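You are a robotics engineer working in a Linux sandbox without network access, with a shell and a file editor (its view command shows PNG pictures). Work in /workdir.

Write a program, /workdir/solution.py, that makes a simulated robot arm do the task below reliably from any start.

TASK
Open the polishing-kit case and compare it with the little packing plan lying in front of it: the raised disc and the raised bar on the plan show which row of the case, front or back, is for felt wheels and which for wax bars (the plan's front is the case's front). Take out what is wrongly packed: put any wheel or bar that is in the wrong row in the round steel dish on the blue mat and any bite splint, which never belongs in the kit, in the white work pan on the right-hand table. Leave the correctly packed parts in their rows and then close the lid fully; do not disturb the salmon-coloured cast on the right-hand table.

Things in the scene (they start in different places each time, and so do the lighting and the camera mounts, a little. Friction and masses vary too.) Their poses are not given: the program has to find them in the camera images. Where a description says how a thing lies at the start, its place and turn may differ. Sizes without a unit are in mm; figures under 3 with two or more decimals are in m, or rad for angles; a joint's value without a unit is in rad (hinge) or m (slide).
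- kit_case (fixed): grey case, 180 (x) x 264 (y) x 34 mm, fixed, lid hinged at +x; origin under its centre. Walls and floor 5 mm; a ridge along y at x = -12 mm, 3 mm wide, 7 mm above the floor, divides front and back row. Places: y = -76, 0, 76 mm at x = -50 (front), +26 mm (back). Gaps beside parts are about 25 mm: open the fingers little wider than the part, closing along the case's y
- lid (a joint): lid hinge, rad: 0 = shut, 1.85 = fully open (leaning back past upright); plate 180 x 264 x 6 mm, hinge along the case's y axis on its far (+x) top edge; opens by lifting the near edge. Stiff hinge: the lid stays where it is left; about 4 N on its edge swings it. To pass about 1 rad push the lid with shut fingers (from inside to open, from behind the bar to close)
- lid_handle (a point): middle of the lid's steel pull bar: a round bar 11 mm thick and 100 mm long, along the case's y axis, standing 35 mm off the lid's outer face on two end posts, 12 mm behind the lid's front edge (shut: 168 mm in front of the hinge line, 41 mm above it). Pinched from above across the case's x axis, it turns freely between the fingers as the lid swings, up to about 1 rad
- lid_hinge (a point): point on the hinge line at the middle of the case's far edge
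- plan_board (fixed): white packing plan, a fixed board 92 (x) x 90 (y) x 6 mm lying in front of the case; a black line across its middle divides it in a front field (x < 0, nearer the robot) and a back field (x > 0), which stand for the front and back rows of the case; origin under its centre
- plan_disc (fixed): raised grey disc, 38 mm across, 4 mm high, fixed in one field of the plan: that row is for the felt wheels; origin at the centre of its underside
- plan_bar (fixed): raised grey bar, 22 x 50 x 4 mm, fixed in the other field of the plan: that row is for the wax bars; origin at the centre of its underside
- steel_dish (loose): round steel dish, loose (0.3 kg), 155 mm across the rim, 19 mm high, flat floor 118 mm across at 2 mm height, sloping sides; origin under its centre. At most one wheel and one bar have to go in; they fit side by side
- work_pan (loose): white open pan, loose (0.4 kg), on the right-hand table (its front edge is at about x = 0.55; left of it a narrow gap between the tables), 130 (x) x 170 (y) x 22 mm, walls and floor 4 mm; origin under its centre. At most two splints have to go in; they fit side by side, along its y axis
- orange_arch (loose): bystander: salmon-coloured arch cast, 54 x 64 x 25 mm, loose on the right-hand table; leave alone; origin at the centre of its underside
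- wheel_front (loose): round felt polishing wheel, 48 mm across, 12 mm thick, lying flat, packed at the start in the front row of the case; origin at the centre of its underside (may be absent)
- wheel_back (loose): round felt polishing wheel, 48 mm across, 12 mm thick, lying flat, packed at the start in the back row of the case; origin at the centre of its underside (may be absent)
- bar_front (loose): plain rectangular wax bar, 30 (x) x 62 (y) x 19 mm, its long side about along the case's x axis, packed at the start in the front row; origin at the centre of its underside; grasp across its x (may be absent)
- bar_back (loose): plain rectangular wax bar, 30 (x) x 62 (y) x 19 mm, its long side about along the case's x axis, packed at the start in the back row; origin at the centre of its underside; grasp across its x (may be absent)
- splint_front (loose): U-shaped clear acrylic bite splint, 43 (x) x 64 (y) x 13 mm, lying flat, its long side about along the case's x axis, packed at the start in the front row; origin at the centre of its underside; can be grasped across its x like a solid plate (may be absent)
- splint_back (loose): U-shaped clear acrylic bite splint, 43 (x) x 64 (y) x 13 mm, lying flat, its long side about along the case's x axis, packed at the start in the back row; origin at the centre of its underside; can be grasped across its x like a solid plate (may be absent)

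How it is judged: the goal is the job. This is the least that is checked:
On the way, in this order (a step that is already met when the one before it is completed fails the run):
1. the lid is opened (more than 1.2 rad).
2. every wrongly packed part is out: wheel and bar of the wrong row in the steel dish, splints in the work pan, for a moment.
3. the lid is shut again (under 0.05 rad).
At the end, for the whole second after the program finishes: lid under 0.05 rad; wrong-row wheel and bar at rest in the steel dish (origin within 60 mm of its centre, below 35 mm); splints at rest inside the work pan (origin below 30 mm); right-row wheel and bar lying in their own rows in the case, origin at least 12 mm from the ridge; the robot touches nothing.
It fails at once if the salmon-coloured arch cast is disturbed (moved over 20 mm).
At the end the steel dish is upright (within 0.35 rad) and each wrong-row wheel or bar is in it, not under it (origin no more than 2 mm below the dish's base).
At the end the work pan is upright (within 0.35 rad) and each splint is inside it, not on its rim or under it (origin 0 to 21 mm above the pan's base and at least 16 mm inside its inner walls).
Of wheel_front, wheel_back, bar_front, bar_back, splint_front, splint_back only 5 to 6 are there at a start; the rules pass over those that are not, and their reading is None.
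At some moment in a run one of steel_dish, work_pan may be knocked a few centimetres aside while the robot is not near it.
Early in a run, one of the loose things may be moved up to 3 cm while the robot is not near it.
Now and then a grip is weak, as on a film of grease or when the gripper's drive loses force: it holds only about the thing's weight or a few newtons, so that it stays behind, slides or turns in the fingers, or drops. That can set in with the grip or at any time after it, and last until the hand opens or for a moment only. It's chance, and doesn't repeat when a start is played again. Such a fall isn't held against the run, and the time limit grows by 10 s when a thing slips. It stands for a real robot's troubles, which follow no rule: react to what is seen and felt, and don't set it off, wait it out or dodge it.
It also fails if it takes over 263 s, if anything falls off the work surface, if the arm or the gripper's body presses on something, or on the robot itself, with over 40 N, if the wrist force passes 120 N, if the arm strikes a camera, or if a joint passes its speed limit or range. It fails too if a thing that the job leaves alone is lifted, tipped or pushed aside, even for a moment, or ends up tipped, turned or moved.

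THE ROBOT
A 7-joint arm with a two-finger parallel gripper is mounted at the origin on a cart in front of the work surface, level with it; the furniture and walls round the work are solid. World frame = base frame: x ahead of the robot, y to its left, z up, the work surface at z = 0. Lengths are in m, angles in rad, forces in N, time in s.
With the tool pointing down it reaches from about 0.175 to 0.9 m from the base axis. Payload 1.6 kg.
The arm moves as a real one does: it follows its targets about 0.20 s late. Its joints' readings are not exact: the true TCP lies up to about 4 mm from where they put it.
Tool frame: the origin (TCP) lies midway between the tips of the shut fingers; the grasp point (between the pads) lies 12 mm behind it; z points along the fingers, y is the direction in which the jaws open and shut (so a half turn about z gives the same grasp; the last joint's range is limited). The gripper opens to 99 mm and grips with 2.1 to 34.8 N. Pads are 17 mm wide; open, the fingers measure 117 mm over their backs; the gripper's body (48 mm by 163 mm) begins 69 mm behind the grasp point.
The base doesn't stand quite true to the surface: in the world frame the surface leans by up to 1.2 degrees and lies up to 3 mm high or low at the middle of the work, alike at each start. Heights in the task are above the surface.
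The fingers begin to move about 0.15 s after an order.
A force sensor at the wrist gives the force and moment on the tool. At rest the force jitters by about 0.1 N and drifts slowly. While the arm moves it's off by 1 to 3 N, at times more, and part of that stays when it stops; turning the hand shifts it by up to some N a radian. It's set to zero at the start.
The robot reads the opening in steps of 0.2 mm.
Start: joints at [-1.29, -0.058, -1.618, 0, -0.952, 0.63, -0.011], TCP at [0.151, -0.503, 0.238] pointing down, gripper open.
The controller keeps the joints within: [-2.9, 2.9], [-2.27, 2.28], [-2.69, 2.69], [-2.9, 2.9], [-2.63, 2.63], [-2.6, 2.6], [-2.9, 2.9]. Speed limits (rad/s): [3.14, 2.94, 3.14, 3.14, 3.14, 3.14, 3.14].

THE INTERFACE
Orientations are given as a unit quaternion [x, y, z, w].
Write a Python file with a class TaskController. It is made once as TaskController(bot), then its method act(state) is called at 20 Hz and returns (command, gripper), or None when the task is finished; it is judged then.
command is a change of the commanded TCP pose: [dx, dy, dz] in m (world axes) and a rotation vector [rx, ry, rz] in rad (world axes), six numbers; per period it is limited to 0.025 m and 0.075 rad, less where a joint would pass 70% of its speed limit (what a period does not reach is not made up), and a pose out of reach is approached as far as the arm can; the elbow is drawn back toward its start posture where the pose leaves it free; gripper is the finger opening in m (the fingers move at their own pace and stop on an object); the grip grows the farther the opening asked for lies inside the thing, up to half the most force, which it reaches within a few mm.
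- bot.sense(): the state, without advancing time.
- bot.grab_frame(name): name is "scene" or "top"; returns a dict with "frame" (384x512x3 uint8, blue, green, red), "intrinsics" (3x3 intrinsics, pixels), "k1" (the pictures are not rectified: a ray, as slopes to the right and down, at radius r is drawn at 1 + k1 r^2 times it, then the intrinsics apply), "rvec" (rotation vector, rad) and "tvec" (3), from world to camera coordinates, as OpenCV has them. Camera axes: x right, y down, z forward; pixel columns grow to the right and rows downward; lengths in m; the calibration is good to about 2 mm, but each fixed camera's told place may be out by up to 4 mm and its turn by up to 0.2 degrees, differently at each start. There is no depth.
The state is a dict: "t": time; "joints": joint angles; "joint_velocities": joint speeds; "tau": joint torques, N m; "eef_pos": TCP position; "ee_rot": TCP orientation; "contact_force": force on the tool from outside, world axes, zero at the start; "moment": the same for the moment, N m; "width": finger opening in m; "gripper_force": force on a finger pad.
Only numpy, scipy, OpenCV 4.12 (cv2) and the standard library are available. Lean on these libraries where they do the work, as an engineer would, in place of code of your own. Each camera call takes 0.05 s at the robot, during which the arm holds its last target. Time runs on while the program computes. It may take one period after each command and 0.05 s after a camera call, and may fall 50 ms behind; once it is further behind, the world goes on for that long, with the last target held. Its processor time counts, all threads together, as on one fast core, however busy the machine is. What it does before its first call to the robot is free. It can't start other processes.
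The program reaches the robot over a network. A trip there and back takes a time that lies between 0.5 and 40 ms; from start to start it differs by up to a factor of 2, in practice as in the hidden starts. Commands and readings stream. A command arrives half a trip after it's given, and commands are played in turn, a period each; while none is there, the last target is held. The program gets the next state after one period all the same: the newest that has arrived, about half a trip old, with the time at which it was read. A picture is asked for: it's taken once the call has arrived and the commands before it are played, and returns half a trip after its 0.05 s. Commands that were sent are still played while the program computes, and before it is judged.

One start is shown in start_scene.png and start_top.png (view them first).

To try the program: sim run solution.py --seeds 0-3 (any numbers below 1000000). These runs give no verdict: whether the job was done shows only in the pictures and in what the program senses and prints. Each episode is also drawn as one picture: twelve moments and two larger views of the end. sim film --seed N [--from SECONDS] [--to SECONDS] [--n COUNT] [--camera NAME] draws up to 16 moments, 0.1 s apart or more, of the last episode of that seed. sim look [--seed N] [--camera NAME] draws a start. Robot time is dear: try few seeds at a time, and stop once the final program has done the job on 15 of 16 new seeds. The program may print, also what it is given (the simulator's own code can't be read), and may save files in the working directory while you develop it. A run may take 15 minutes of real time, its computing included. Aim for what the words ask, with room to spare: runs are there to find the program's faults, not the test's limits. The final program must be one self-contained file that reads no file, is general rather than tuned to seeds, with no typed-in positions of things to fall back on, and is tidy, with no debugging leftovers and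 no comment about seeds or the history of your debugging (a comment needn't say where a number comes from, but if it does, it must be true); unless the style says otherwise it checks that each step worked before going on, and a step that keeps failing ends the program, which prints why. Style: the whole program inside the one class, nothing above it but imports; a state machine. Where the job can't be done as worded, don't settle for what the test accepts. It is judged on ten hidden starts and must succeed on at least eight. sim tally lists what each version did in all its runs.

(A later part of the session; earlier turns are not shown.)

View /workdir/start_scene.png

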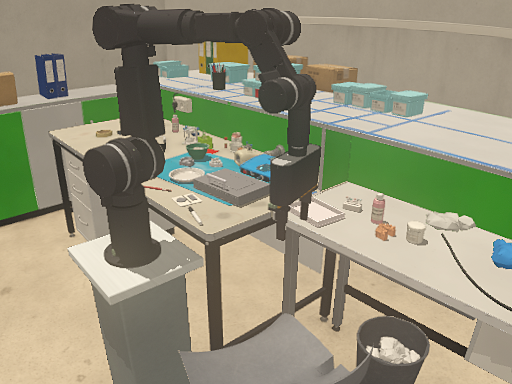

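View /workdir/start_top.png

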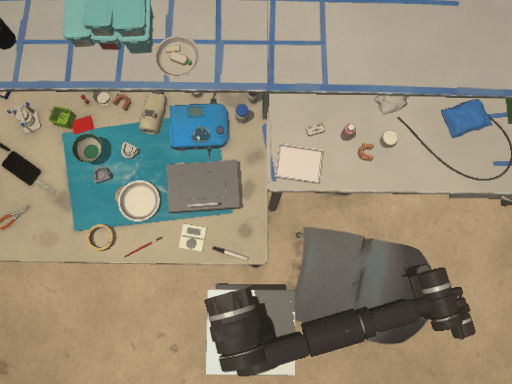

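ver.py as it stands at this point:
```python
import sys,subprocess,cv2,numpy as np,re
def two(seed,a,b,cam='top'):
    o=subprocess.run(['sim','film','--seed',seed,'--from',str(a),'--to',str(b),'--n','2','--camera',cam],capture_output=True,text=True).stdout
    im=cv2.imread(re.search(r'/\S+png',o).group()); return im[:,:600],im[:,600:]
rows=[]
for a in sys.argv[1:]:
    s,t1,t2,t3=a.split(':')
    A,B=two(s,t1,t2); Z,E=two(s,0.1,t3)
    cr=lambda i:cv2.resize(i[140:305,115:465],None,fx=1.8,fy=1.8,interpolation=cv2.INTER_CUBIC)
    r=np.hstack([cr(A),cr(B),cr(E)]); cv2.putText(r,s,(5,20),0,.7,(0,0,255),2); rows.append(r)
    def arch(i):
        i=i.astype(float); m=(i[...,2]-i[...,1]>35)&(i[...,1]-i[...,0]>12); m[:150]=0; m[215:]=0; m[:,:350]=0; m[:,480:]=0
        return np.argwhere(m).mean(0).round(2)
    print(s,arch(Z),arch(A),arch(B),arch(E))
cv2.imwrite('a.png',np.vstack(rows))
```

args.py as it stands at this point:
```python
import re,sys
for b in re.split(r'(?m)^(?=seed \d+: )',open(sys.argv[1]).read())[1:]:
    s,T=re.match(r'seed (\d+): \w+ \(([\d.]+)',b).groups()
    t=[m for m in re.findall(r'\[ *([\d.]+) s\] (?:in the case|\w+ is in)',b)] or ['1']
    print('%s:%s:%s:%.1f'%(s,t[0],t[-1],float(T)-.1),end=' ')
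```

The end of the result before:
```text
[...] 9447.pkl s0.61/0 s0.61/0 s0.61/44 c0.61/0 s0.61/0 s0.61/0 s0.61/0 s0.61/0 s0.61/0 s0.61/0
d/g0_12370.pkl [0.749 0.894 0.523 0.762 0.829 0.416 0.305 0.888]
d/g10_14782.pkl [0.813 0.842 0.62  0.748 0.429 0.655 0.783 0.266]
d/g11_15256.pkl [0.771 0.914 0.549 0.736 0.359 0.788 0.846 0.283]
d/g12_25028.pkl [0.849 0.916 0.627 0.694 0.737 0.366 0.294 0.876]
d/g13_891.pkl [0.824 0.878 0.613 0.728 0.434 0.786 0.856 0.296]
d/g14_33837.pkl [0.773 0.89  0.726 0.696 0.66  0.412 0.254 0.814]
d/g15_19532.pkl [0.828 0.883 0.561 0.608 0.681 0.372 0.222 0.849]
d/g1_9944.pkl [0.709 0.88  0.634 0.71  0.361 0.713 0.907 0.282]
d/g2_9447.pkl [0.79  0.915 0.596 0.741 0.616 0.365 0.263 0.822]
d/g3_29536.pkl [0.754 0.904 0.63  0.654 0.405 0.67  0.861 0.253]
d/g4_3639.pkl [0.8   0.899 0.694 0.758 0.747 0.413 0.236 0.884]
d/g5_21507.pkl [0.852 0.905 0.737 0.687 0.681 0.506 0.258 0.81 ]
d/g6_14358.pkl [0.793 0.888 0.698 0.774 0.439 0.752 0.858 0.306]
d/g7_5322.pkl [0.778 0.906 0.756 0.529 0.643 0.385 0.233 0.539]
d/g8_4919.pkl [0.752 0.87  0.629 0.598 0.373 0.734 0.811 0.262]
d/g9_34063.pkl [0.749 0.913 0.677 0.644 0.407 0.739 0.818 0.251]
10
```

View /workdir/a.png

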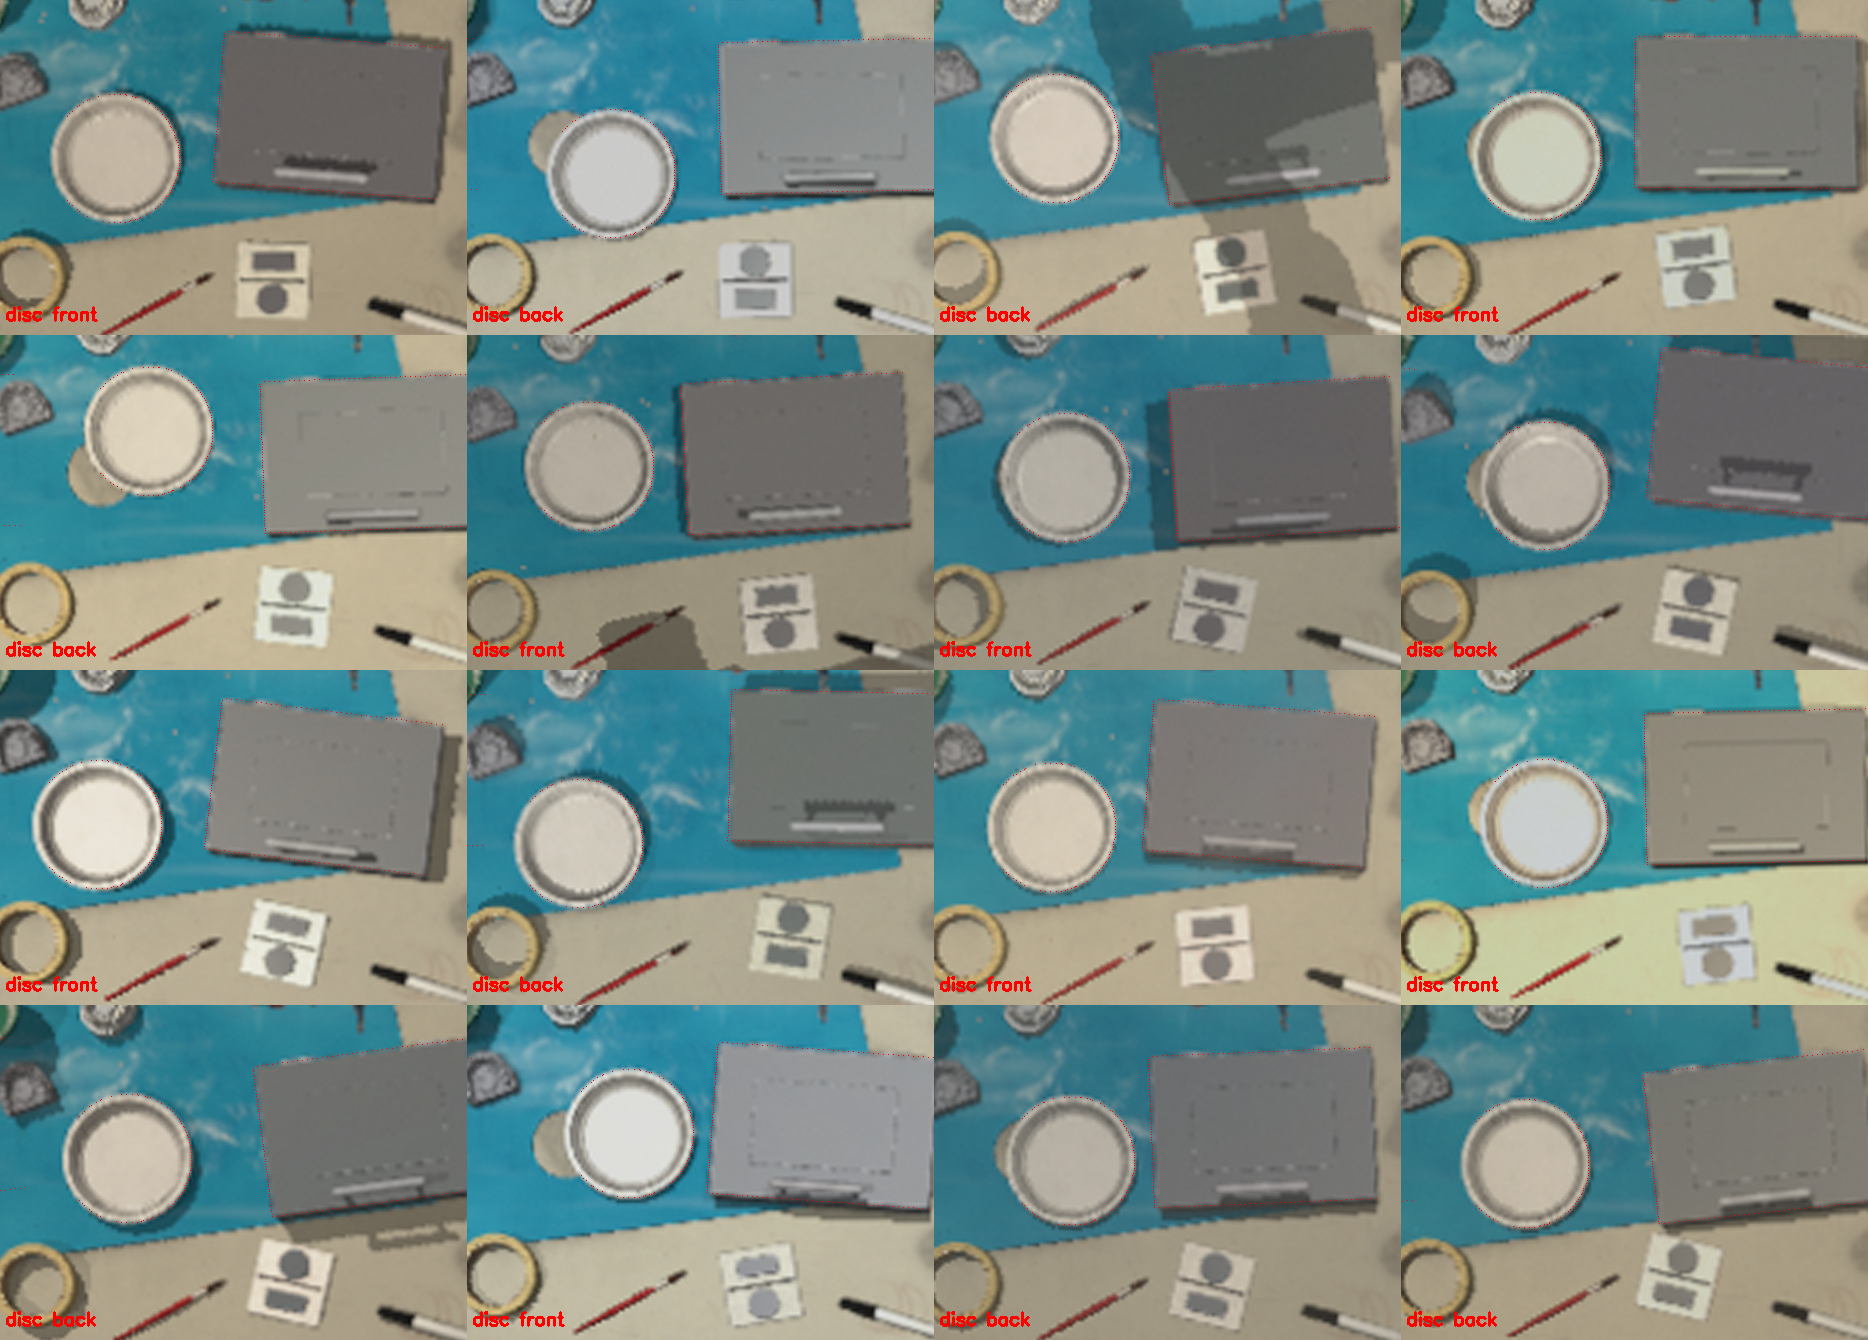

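```bash
cd /workdir; sim run solution.py --seeds 400-405 > r4.txt; grep -v 'drawn\|printed\|is in the' r4.txt; python3 ver.py $(python3 args.py r4.txt | sed -E 's/([0-9]+):[0-9.]+:/\1:27:/g')
```

View /workdir/a.png

```text
seed 400: ran (134.6 s, 2.53 s of it while the program computed)
  peaks (forces smoothed over 0.04 s; joint_speed as a share of its limit): {'wrist_N': 26.41, 'joint_speed': 0.41}
    [  0.1 s] plan: wheels back, bars front
    [ 35.8 s] in the case: bar_front, bar_back (wrong), wheel_front (wrong), wheel_back, splint_front (wrong), splint_back (wrong)
    [ 56.6 s] the dish has moved by 29 mm
    [133.3 s] done: the wrongly packed parts are out and the lid is shut
seed 401: ran (131.41 s, 2.5 s of it while the program computed)
  peaks (forces smoothed over 0.04 s; joint_speed as a share of its limit): {'wrist_N': 24.99, 'joint_speed': 0.37}
    [  0.1 s] plan: wheels front, bars back
    [ 27.1 s] the dish has moved by 28 mm
    [ 35.5 s] in the case: bar_front (wrong), bar_back, wheel_front, wheel_back (wrong), splint_front (wrong), splint_back (wrong)
    [ 81.2 s] the grip is weak (9.8 N)
    [130.1 s] done: the wrongly packed parts are out and the lid is shut
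seed 402: ran (130.57 s, 2.51 s of it while the program computed)
  peaks (forces smoothed over 0.04 s; joint_speed as a share of its limit): {'wrist_N': 26.33, 'joint_speed': 0.38}
    [  0.1 s] plan: wheels front, bars back
    [ 26.9 s] the dish has moved by 18 mm
    [ 35.4 s] in the case: bar_front (wrong), bar_back, wheel_front, wheel_back (wrong), splint_front (wrong), splint_back (wrong)
    [129.3 s] done: the wrongly packed parts are out and the lid is shut
seed 403: ran (134.67 s, 2.32 s of it while the program computed)
  peaks (forces smoothed over 0.04 s; joint_speed as a share of its limit): {'wrist_N': 25.75, 'joint_speed': 0.38}
    [  0.1 s] plan: wheels front, bars back
    [ 27.6 s] the dish has moved by 36 mm
    [ 36.8 s] in the case: bar_front (wrong), bar_back, wheel_front, wheel_back (wrong), splint_back (wrong), splint_front (wrong)
    [133.4 s] done: the wrongly packed parts are out and the lid is shut
seed 404: ran (129.95 s, 2.38 s of it while the program computed)
  peaks (forces smoothed over 0.04 s; joint_speed as a share of its limit): {'wrist_N': 26.28, 'joint_speed': 0.37}
    [  0.1 s] plan: wheels front, bars back
    [ 35.7 s] in the case: bar_front (wrong), bar_back, wheel_front, wheel_back (wrong), splint_back (wrong), splint_front (wrong)
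    [ 56.1 s] the dish has moved by 48 mm
    [128.6 s] done: the wrongly packed parts are out and the lid is shut
seed 405: ran (112.72 s, 2.0 s of it while the program computed)
  peaks (forces smoothed over 0.04 s; joint_speed as a share of its limit): {'wrist_N': 24.55, 'joint_speed': 0.37}
    [  0.1 s] plan: wheels back, bars front
    [ 36.6 s] in the case: bar_front, wheel_front (wrong), wheel_back, splint_back (wrong), splint_front (wrong)
    [ 57.0 s] the pan has moved by 69 mm
    [111.4 s] done: the wrongly packed parts are out and the lid is shut
6 run
400 [196.62 430.52] [196.62 430.52] [196.62 430.52] [196.62 430.52]
401 [187.95 409.61] [187.95 409.61] [187.95 409.61] [187.95 409.61]
402 [179.04 414.45] [179.05 414.43] [179.05 414.43] [179.05 414.43]
403 [193.12 430.29] [193.12 430.29] [193.12 430.29] [193.12 430.29]
404 [180.62 442.54] [180.62 442.54] [180.62 442.54] [180.62 442.54]
405 [190.57 433.34] [190.57 433.34] [190.54 433.3 ] [190.54 433.3 ]
```

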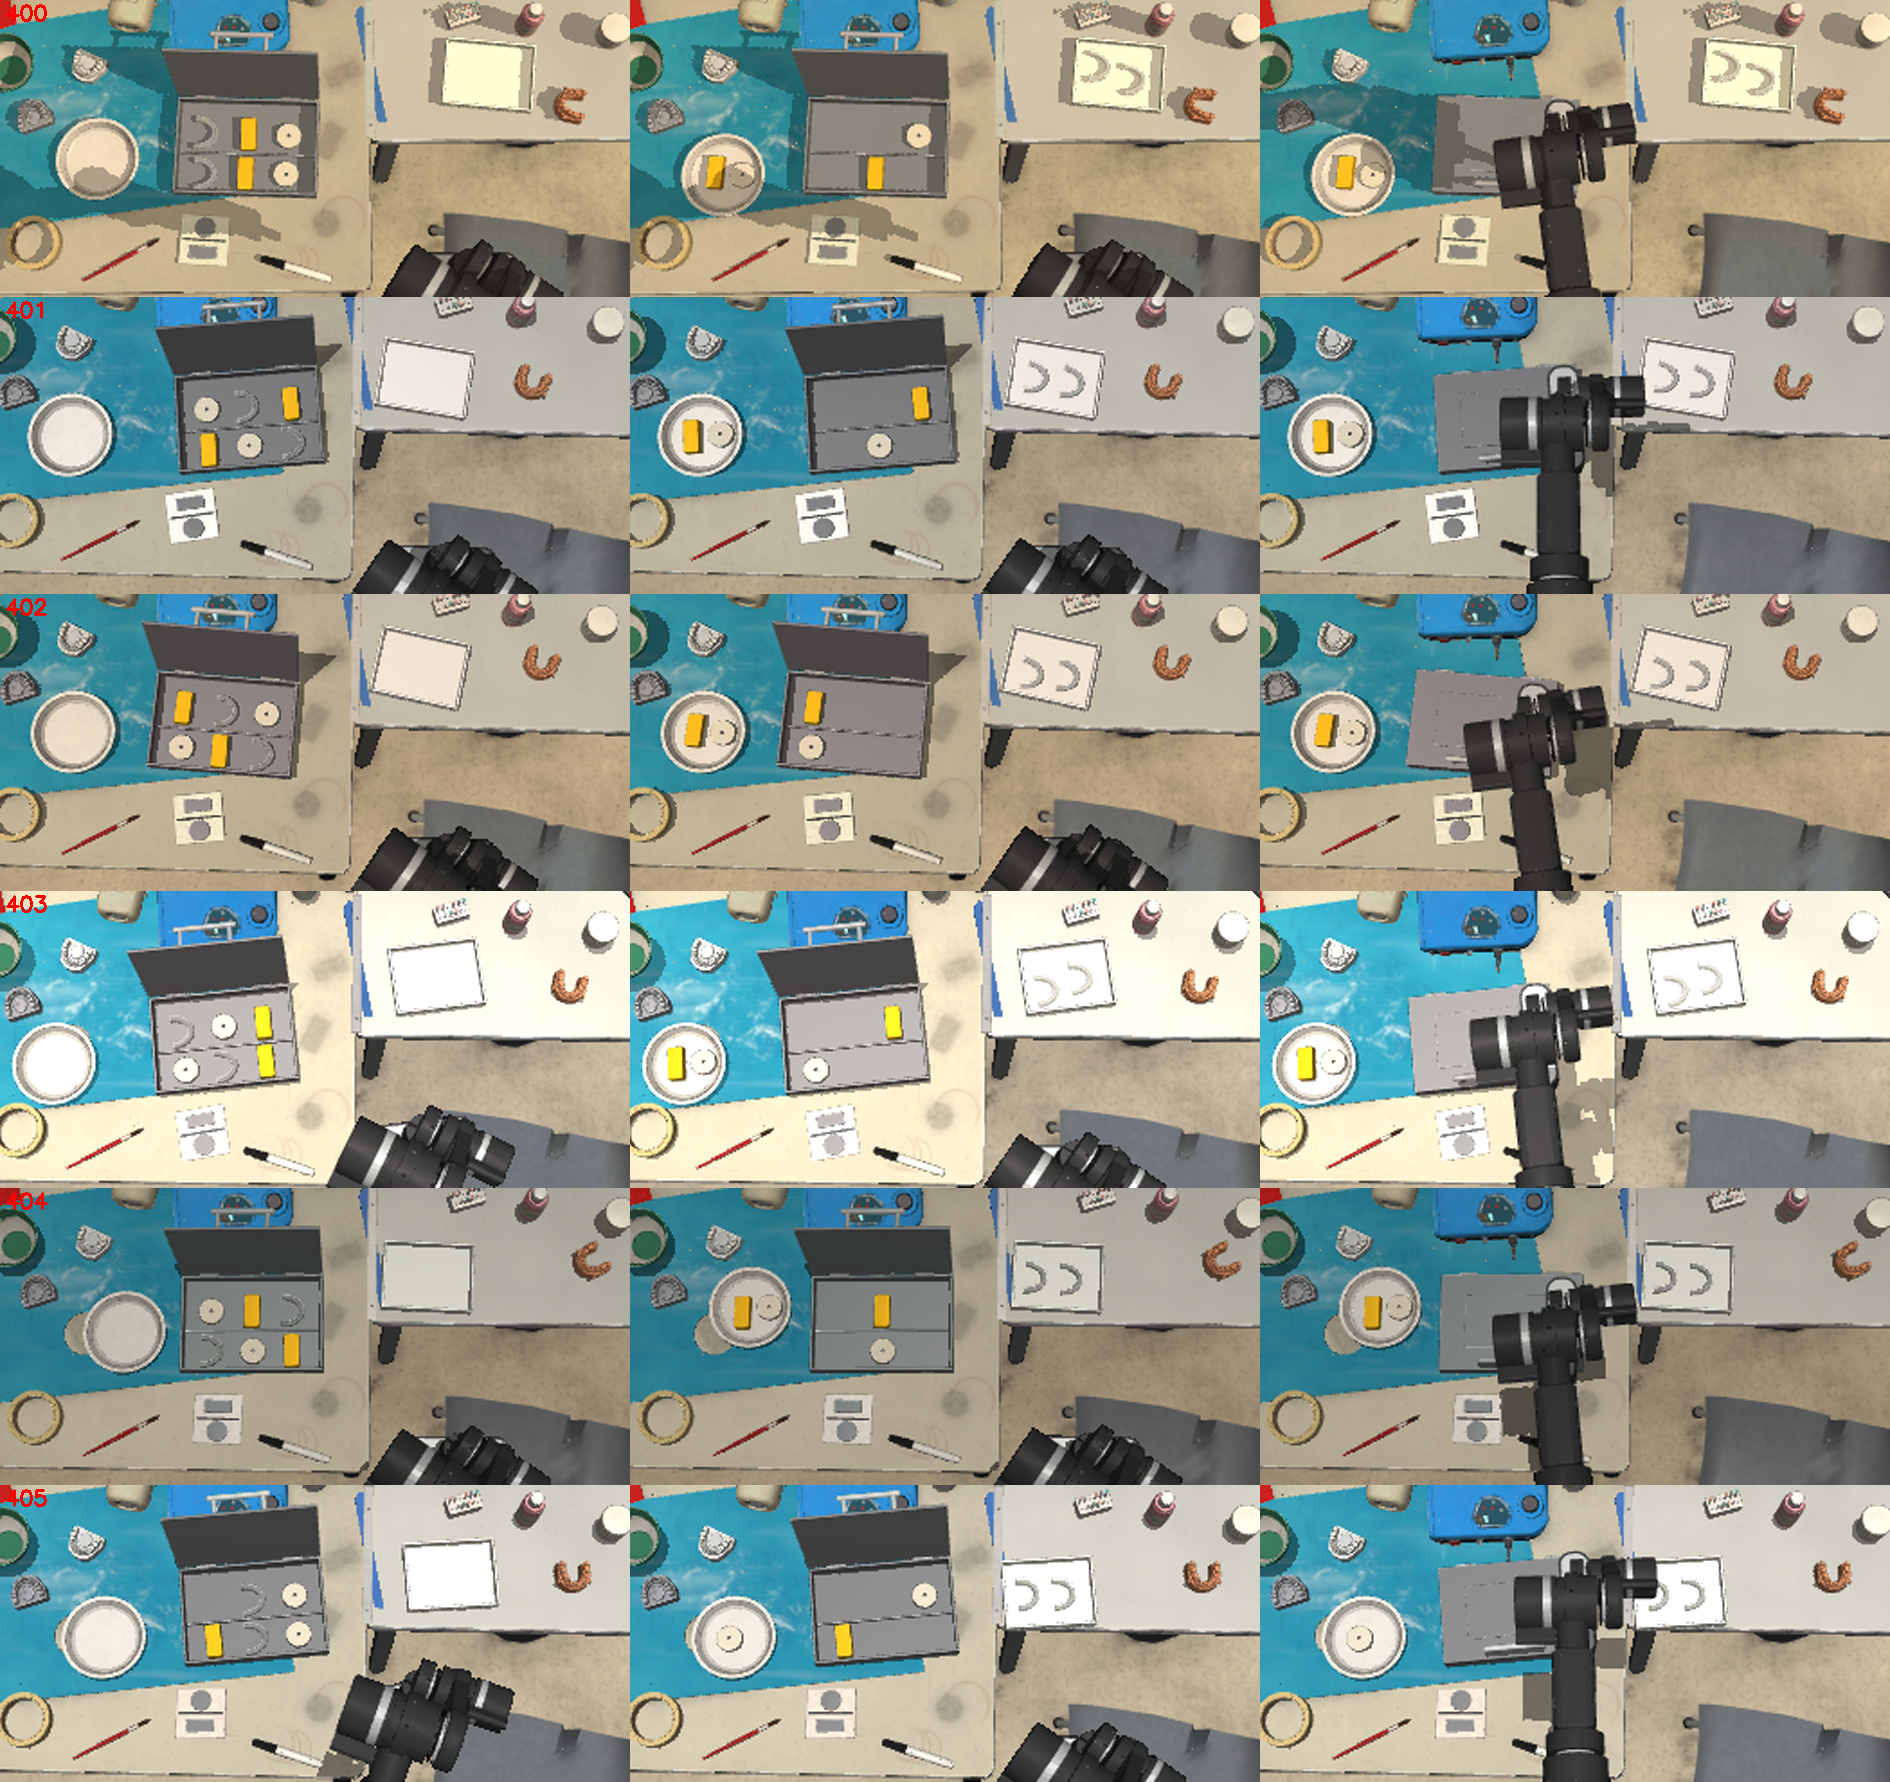

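```bash
cd /workdir; sim run solution.py --seeds 406-410 > r5.txt; grep -v 'drawn\|printed\|is in the' r5.txt; python3 ver.py $(python3 args.py r5.txt | sed -E 's/([0-9]+):[0-9.]+:/\1:27:/g')
```

View /workdir/a.png

```text
seed 406: ran (131.72 s, 2.66 s of it while the program computed)
  peaks (forces smoothed over 0.04 s; joint_speed as a share of its limit): {'wrist_N': 26.42, 'joint_speed': 0.42}
    [  0.1 s] plan: wheels back, bars front
    [ 27.0 s] the pan has moved by 69 mm
    [ 35.7 s] in the case: bar_front, bar_back (wrong), wheel_front (wrong), wheel_back, splint_front (wrong), splint_back (wrong)
    [130.4 s] done: the wrongly packed parts are out and the lid is shut
seed 407: ran (131.04 s, 2.34 s of it while the program computed)
  peaks (forces smoothed over 0.04 s; joint_speed as a share of its limit): {'wrist_N': 26.0, 'joint_speed': 0.38}
    [  0.1 s] plan: wheels front, bars back
    [ 35.3 s] in the case: bar_front (wrong), bar_back, wheel_front, wheel_back (wrong), splint_back (wrong), splint_front (wrong)
    [ 55.5 s] the pan has moved by 38 mm
    [129.7 s] done: the wrongly packed parts are out and the lid is shut
seed 408: ran (113.26 s, 2.17 s of it while the program computed)
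  peaks (forces smoothed over 0.04 s; joint_speed as a share of its limit): {'wrist_N': 26.04, 'joint_speed': 0.4}
    [  0.1 s] plan: wheels back, bars front
    [ 36.6 s] in the case: bar_front, bar_back (wrong), wheel_front (wrong), wheel_back, splint_back (wrong)
    [ 39.3 s] the dish has moved by 34 mm
    [112.0 s] done: the wrongly packed parts are out and the lid is shut
seed 409: ran (112.47 s, 1.88 s of it while the program computed)
  peaks (forces smoothed over 0.04 s; joint_speed as a share of its limit): {'wrist_N': 25.82, 'joint_speed': 0.37}
    [  0.1 s] plan: wheels back, bars front
    [ 27.4 s] the dish has moved by 22 mm
    [ 35.8 s] in the case: bar_front, wheel_front (wrong), wheel_back, splint_front (wrong), splint_back (wrong)
    [ 62.0 s] the grip is weak (9.1 N)
    [111.2 s] done: the wrongly packed parts are out and the lid is shut
seed 410: ran (129.4 s, 2.48 s of it while the program computed)
  peaks (forces smoothed over 0.04 s; joint_speed as a share of its limit): {'wrist_N': 26.15, 'joint_speed': 0.39}
    [  0.1 s] plan: wheels front, bars back
    [ 35.1 s] in the case: bar_front (wrong), bar_back, wheel_back (wrong), splint_back (wrong), splint_front (wrong)
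    [ 55.1 s] the dish has moved by 30 mm
    [128.1 s] done: the wrongly packed parts are out and the lid is shut
5 run
406 [199.29 437.7 ] [199.29 437.7 ] [199.29 437.7 ] [199.29 437.7 ]
407 [199.58 442.03] [199.58 442.03] [199.58 442.03] [199.58 442.03]
408 [183.51 430.21] [183.51 430.21] [183.51 430.21] [183.51 430.21]
409 [182.9  437.71] [182.9  437.71] [182.9  437.71] [182.9  437.71]
410 [192.7  423.85] [192.7  423.85] [192.7  423.85] [192.7  423.85]
```

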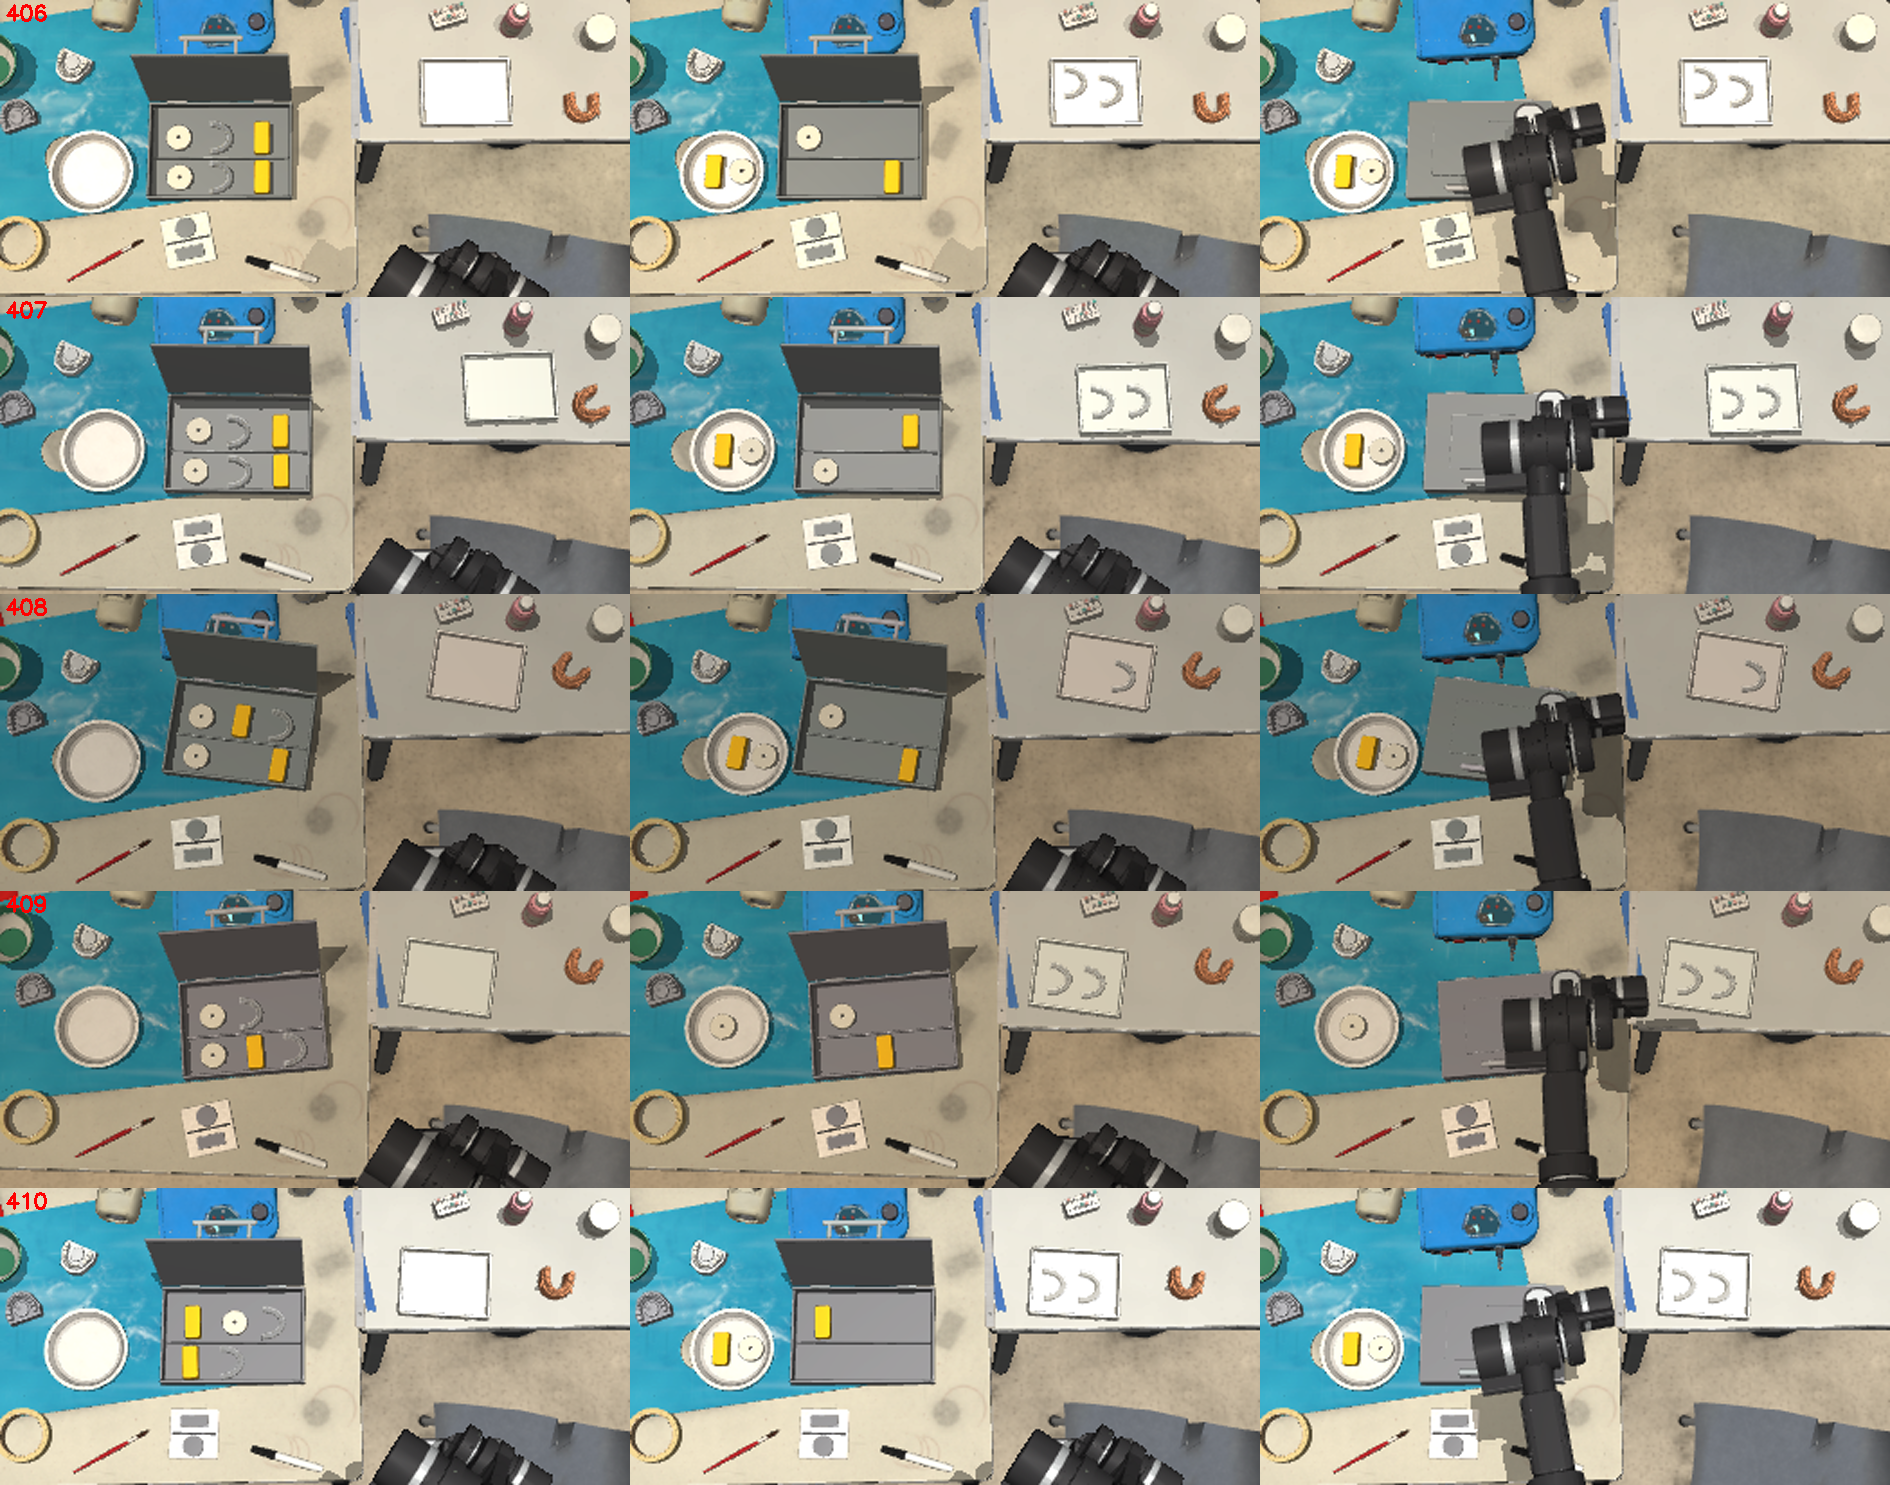

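```bash
cd /workdir; sim run solution.py --seeds 411-415 > r6.txt; grep -v 'drawn\|printed\|is in the' r6.txt; python3 ver.py $(python3 args.py r6.txt | sed -E 's/([0-9]+):[0-9.]+:/\1:27:/g'); sim tally
```

View /workdir/a.png

```text
seed 411: ran (115.01 s, 1.88 s of it while the program computed)
  peaks (forces smoothed over 0.04 s; joint_speed as a share of its limit): {'wrist_N': 25.89, 'joint_speed': 0.38}
    [  0.1 s] plan: wheels front, bars back
    [ 26.9 s] the dish has moved by 39 mm
    [ 36.6 s] in the case: bar_front (wrong), bar_back, wheel_front, wheel_back (wrong), splint_back (wrong)
    [113.7 s] done: the wrongly packed parts are out and the lid is shut
seed 412: ran (129.85 s, 2.33 s of it while the program computed)
  peaks (forces smoothed over 0.04 s; joint_speed as a share of its limit): {'wrist_N': 25.98, 'joint_speed': 0.39}
    [  0.1 s] plan: wheels front, bars back
    [ 26.4 s] the pan has moved by 44 mm
    [ 35.0 s] in the case: bar_front (wrong), bar_back, wheel_front, wheel_back (wrong), splint_back (wrong), splint_front (wrong)
    [128.5 s] done: the wrongly packed parts are out and the lid is shut
seed 413: ran (131.04 s, 2.38 s of it while the program computed)
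  peaks (forces smoothed over 0.04 s; joint_speed as a share of its limit): {'wrist_N': 26.36, 'joint_speed': 0.4}
    [  0.1 s] plan: wheels back, bars front
    [ 25.8 s] the pan has moved by 26 mm
    [ 35.1 s] in the case: bar_front, bar_back (wrong), wheel_front (wrong), wheel_back, splint_back (wrong), splint_front (wrong)
    [129.7 s] done: the wrongly packed parts are out and the lid is shut
seed 414: ran (130.09 s, 2.23 s of it while the program computed)
  peaks (forces smoothed over 0.04 s; joint_speed as a share of its limit): {'wrist_N': 25.58, 'joint_speed': 0.39}
    [  0.1 s] plan: wheels front, bars back
    [ 35.3 s] in the case: bar_front (wrong), bar_back, wheel_back (wrong), splint_back (wrong), splint_front (wrong)
    [ 37.9 s] the dish has moved by 45 mm
    [128.8 s] done: the wrongly packed parts are out and the lid is shut
seed 415: ran (130.37 s, 2.47 s of it while the program computed)
  peaks (forces smoothed over 0.04 s; joint_speed as a share of its limit): {'wrist_N': 25.47, 'joint_speed': 0.37}
    [  0.1 s] plan: wheels back, bars front
    [ 35.6 s] in the case: bar_front, bar_back (wrong), wheel_front (wrong), splint_back (wrong), splint_front (wrong)
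    [ 38.3 s] the pan has moved by 50 mm
    [129.1 s] done: the wrongly packed parts are out and the lid is shut
5 run
411 [182.47 429.32] [182.47 429.32] [182.47 429.32] [182.47 429.32]
412 [172.13 432.78] [172.13 432.78] [172.13 432.78] [172.13 432.78]
413 [178.25 433.69] [178.25 433.69] [178.25 433.69] [178.25 433.69]
414 [176.85 415.92] [176.85 415.92] [176.85 415.92] [176.85 415.92]
415 [189.6  409.49] [189.6  409.49] [189.6  409.49] [189.6  409.49]
versions 1-1: 22 runs
version 2, ex.py: 1 runs, on seeds 0; peak wrist force 21 N, highest fall 0 mm, largest shift of a thing to be left alone 0 mm
version 3, ex.py: 1 runs, on seeds 1; peak wrist force 15 N, highest fall 0 mm, largest shift of a thing to be left alone 0 mm
version 4, ex.py: 5 runs, on seeds 2-6; peak wrist force 16 N, highest fall 0 mm, largest shift of a thing to be left alone 0 mm
version 5, dbg.py: 2 runs, on seeds 0-1; peak wrist force 26 N, highest fall 0 mm, largest shift of a thing to be left alone 0 mm
version 6, dbg.py: 2 runs, on seeds 4-5; peak wrist force 25 N, highest fall 34 mm, largest shift of a thing to be left alone 0 mm
version 7, dbg.py: 2 runs, on seeds 2,6; peak wrist force 37 N, highest fall 46 mm, largest shift of a thing to be left alone 0 mm
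version 8, dbg.py: 2 runs, on seeds 2,6; peak wrist force 26 N, highest fall 452 mm, largest shift of a thing to be left alone 0 mm
version 9, dbg.py: 3 runs, on seeds 2,7-8; peak wrist force 26 N, highest fall 26 mm, largest shift of a thing to be left alone 0 mm
version 10, solution.py: 10 runs, on seeds 100-109; peak wrist force 26 N, highest fall 4 mm, largest shift of a thing to be left alone 2 mm
version 11, dbg.py: 2 runs, on seeds 104,106; peak wrist force 26 N, highest fall 0 mm, largest shift of a thing to be left alone 0 mm
version 12, solution.py: 6 runs, on seeds 200-205; peak wrist force 26 N, highest fall 0 mm, largest shift of a thing to be left alone 4 mm
version 13, solution.py as it stands: 16 runs, on seeds 400-415; peak wrist force 26 N, highest fall 0 mm, largest shift of a thing to be left alone 0 mm
```

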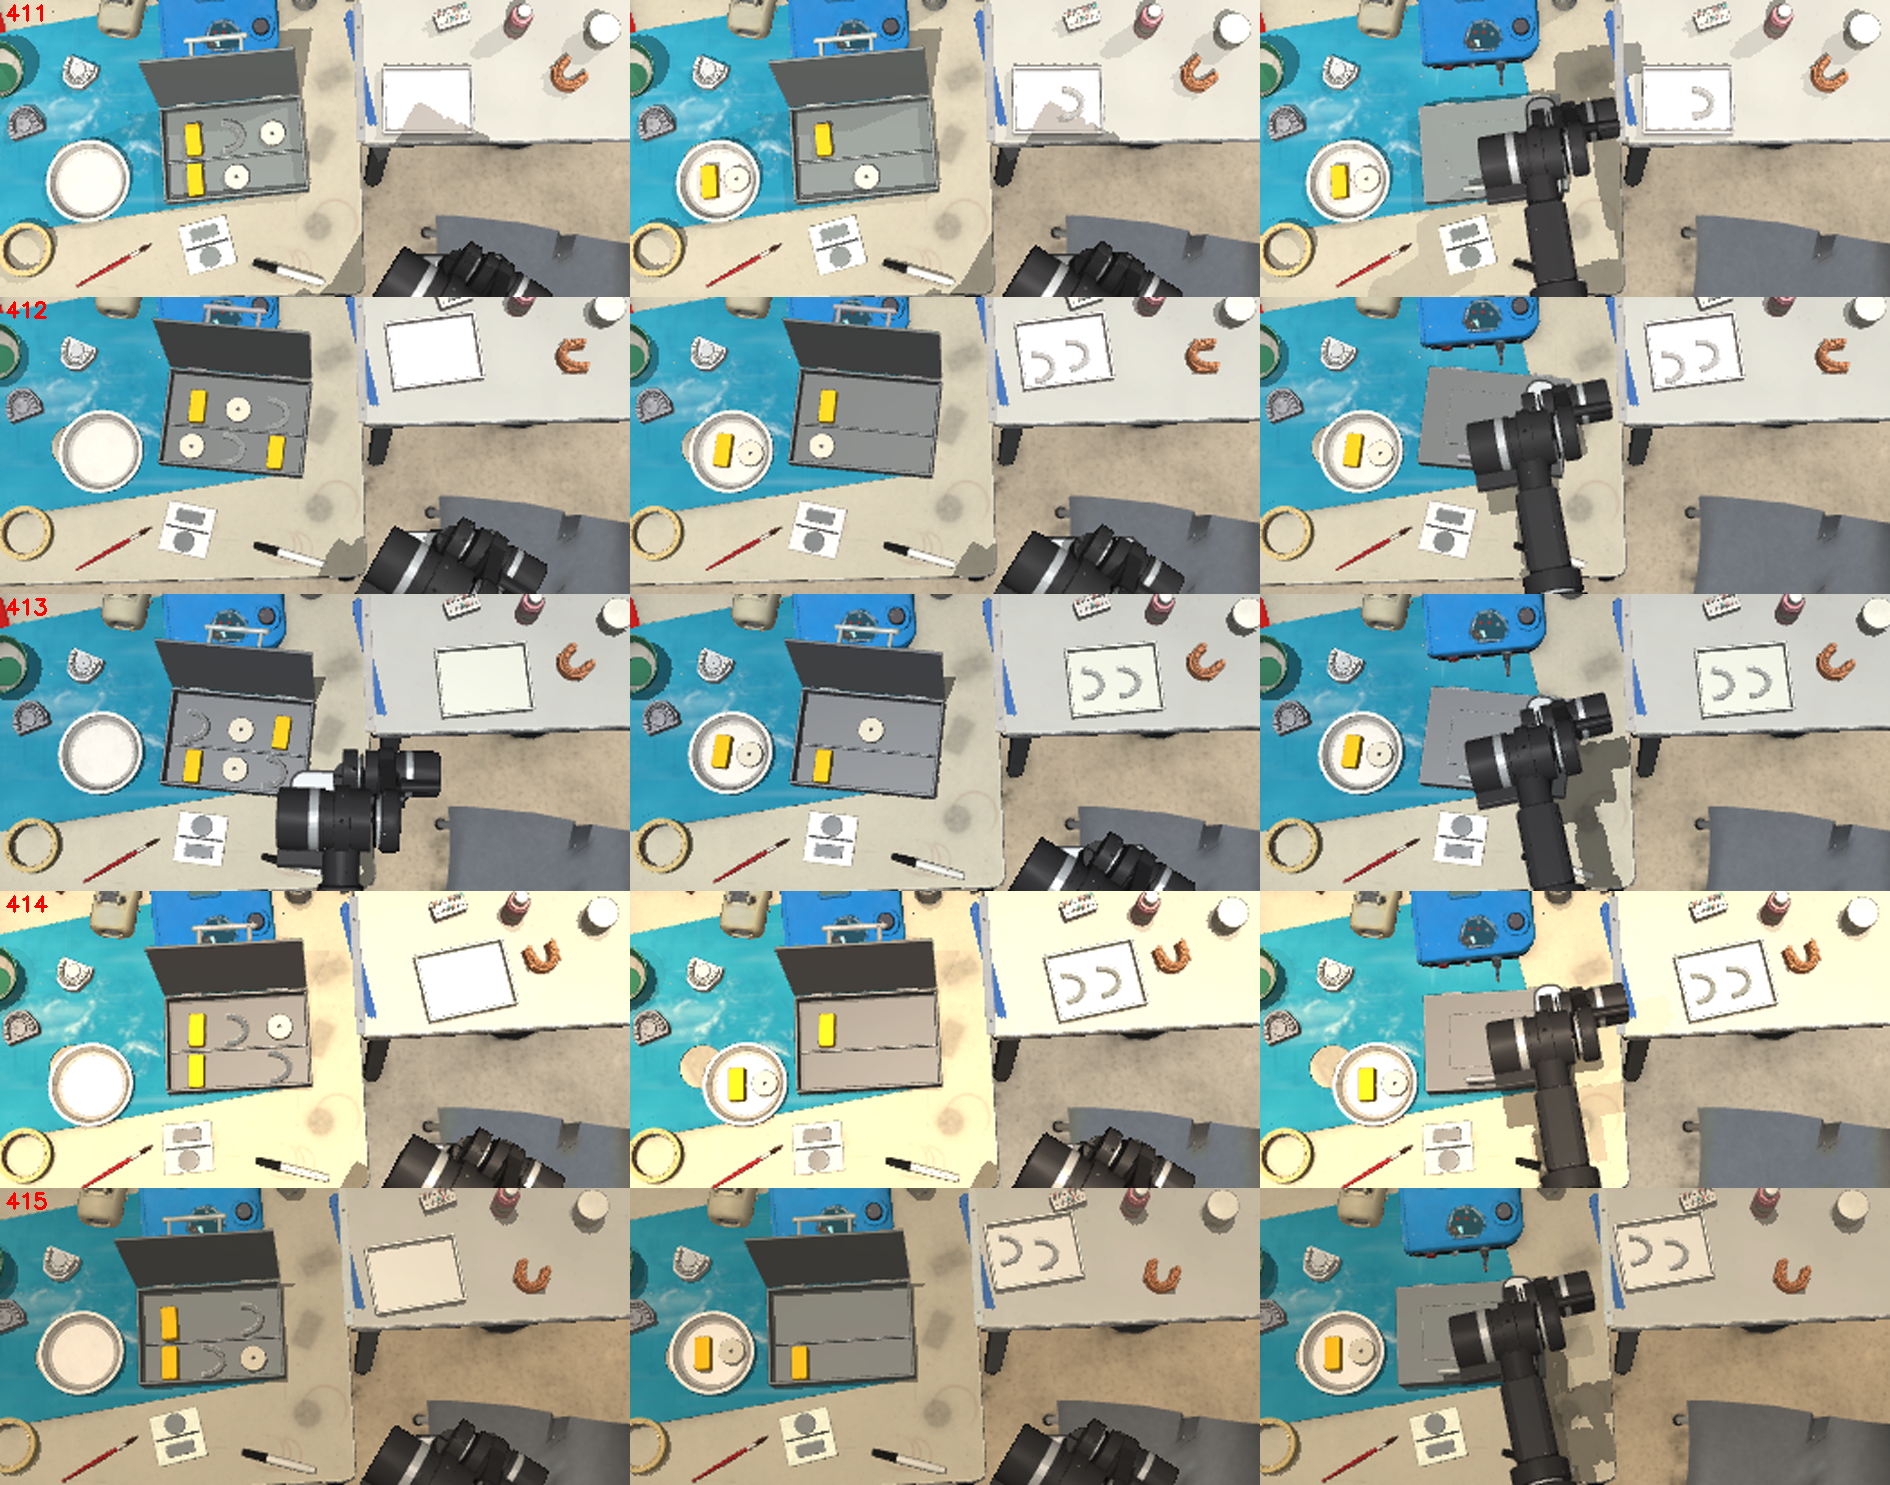

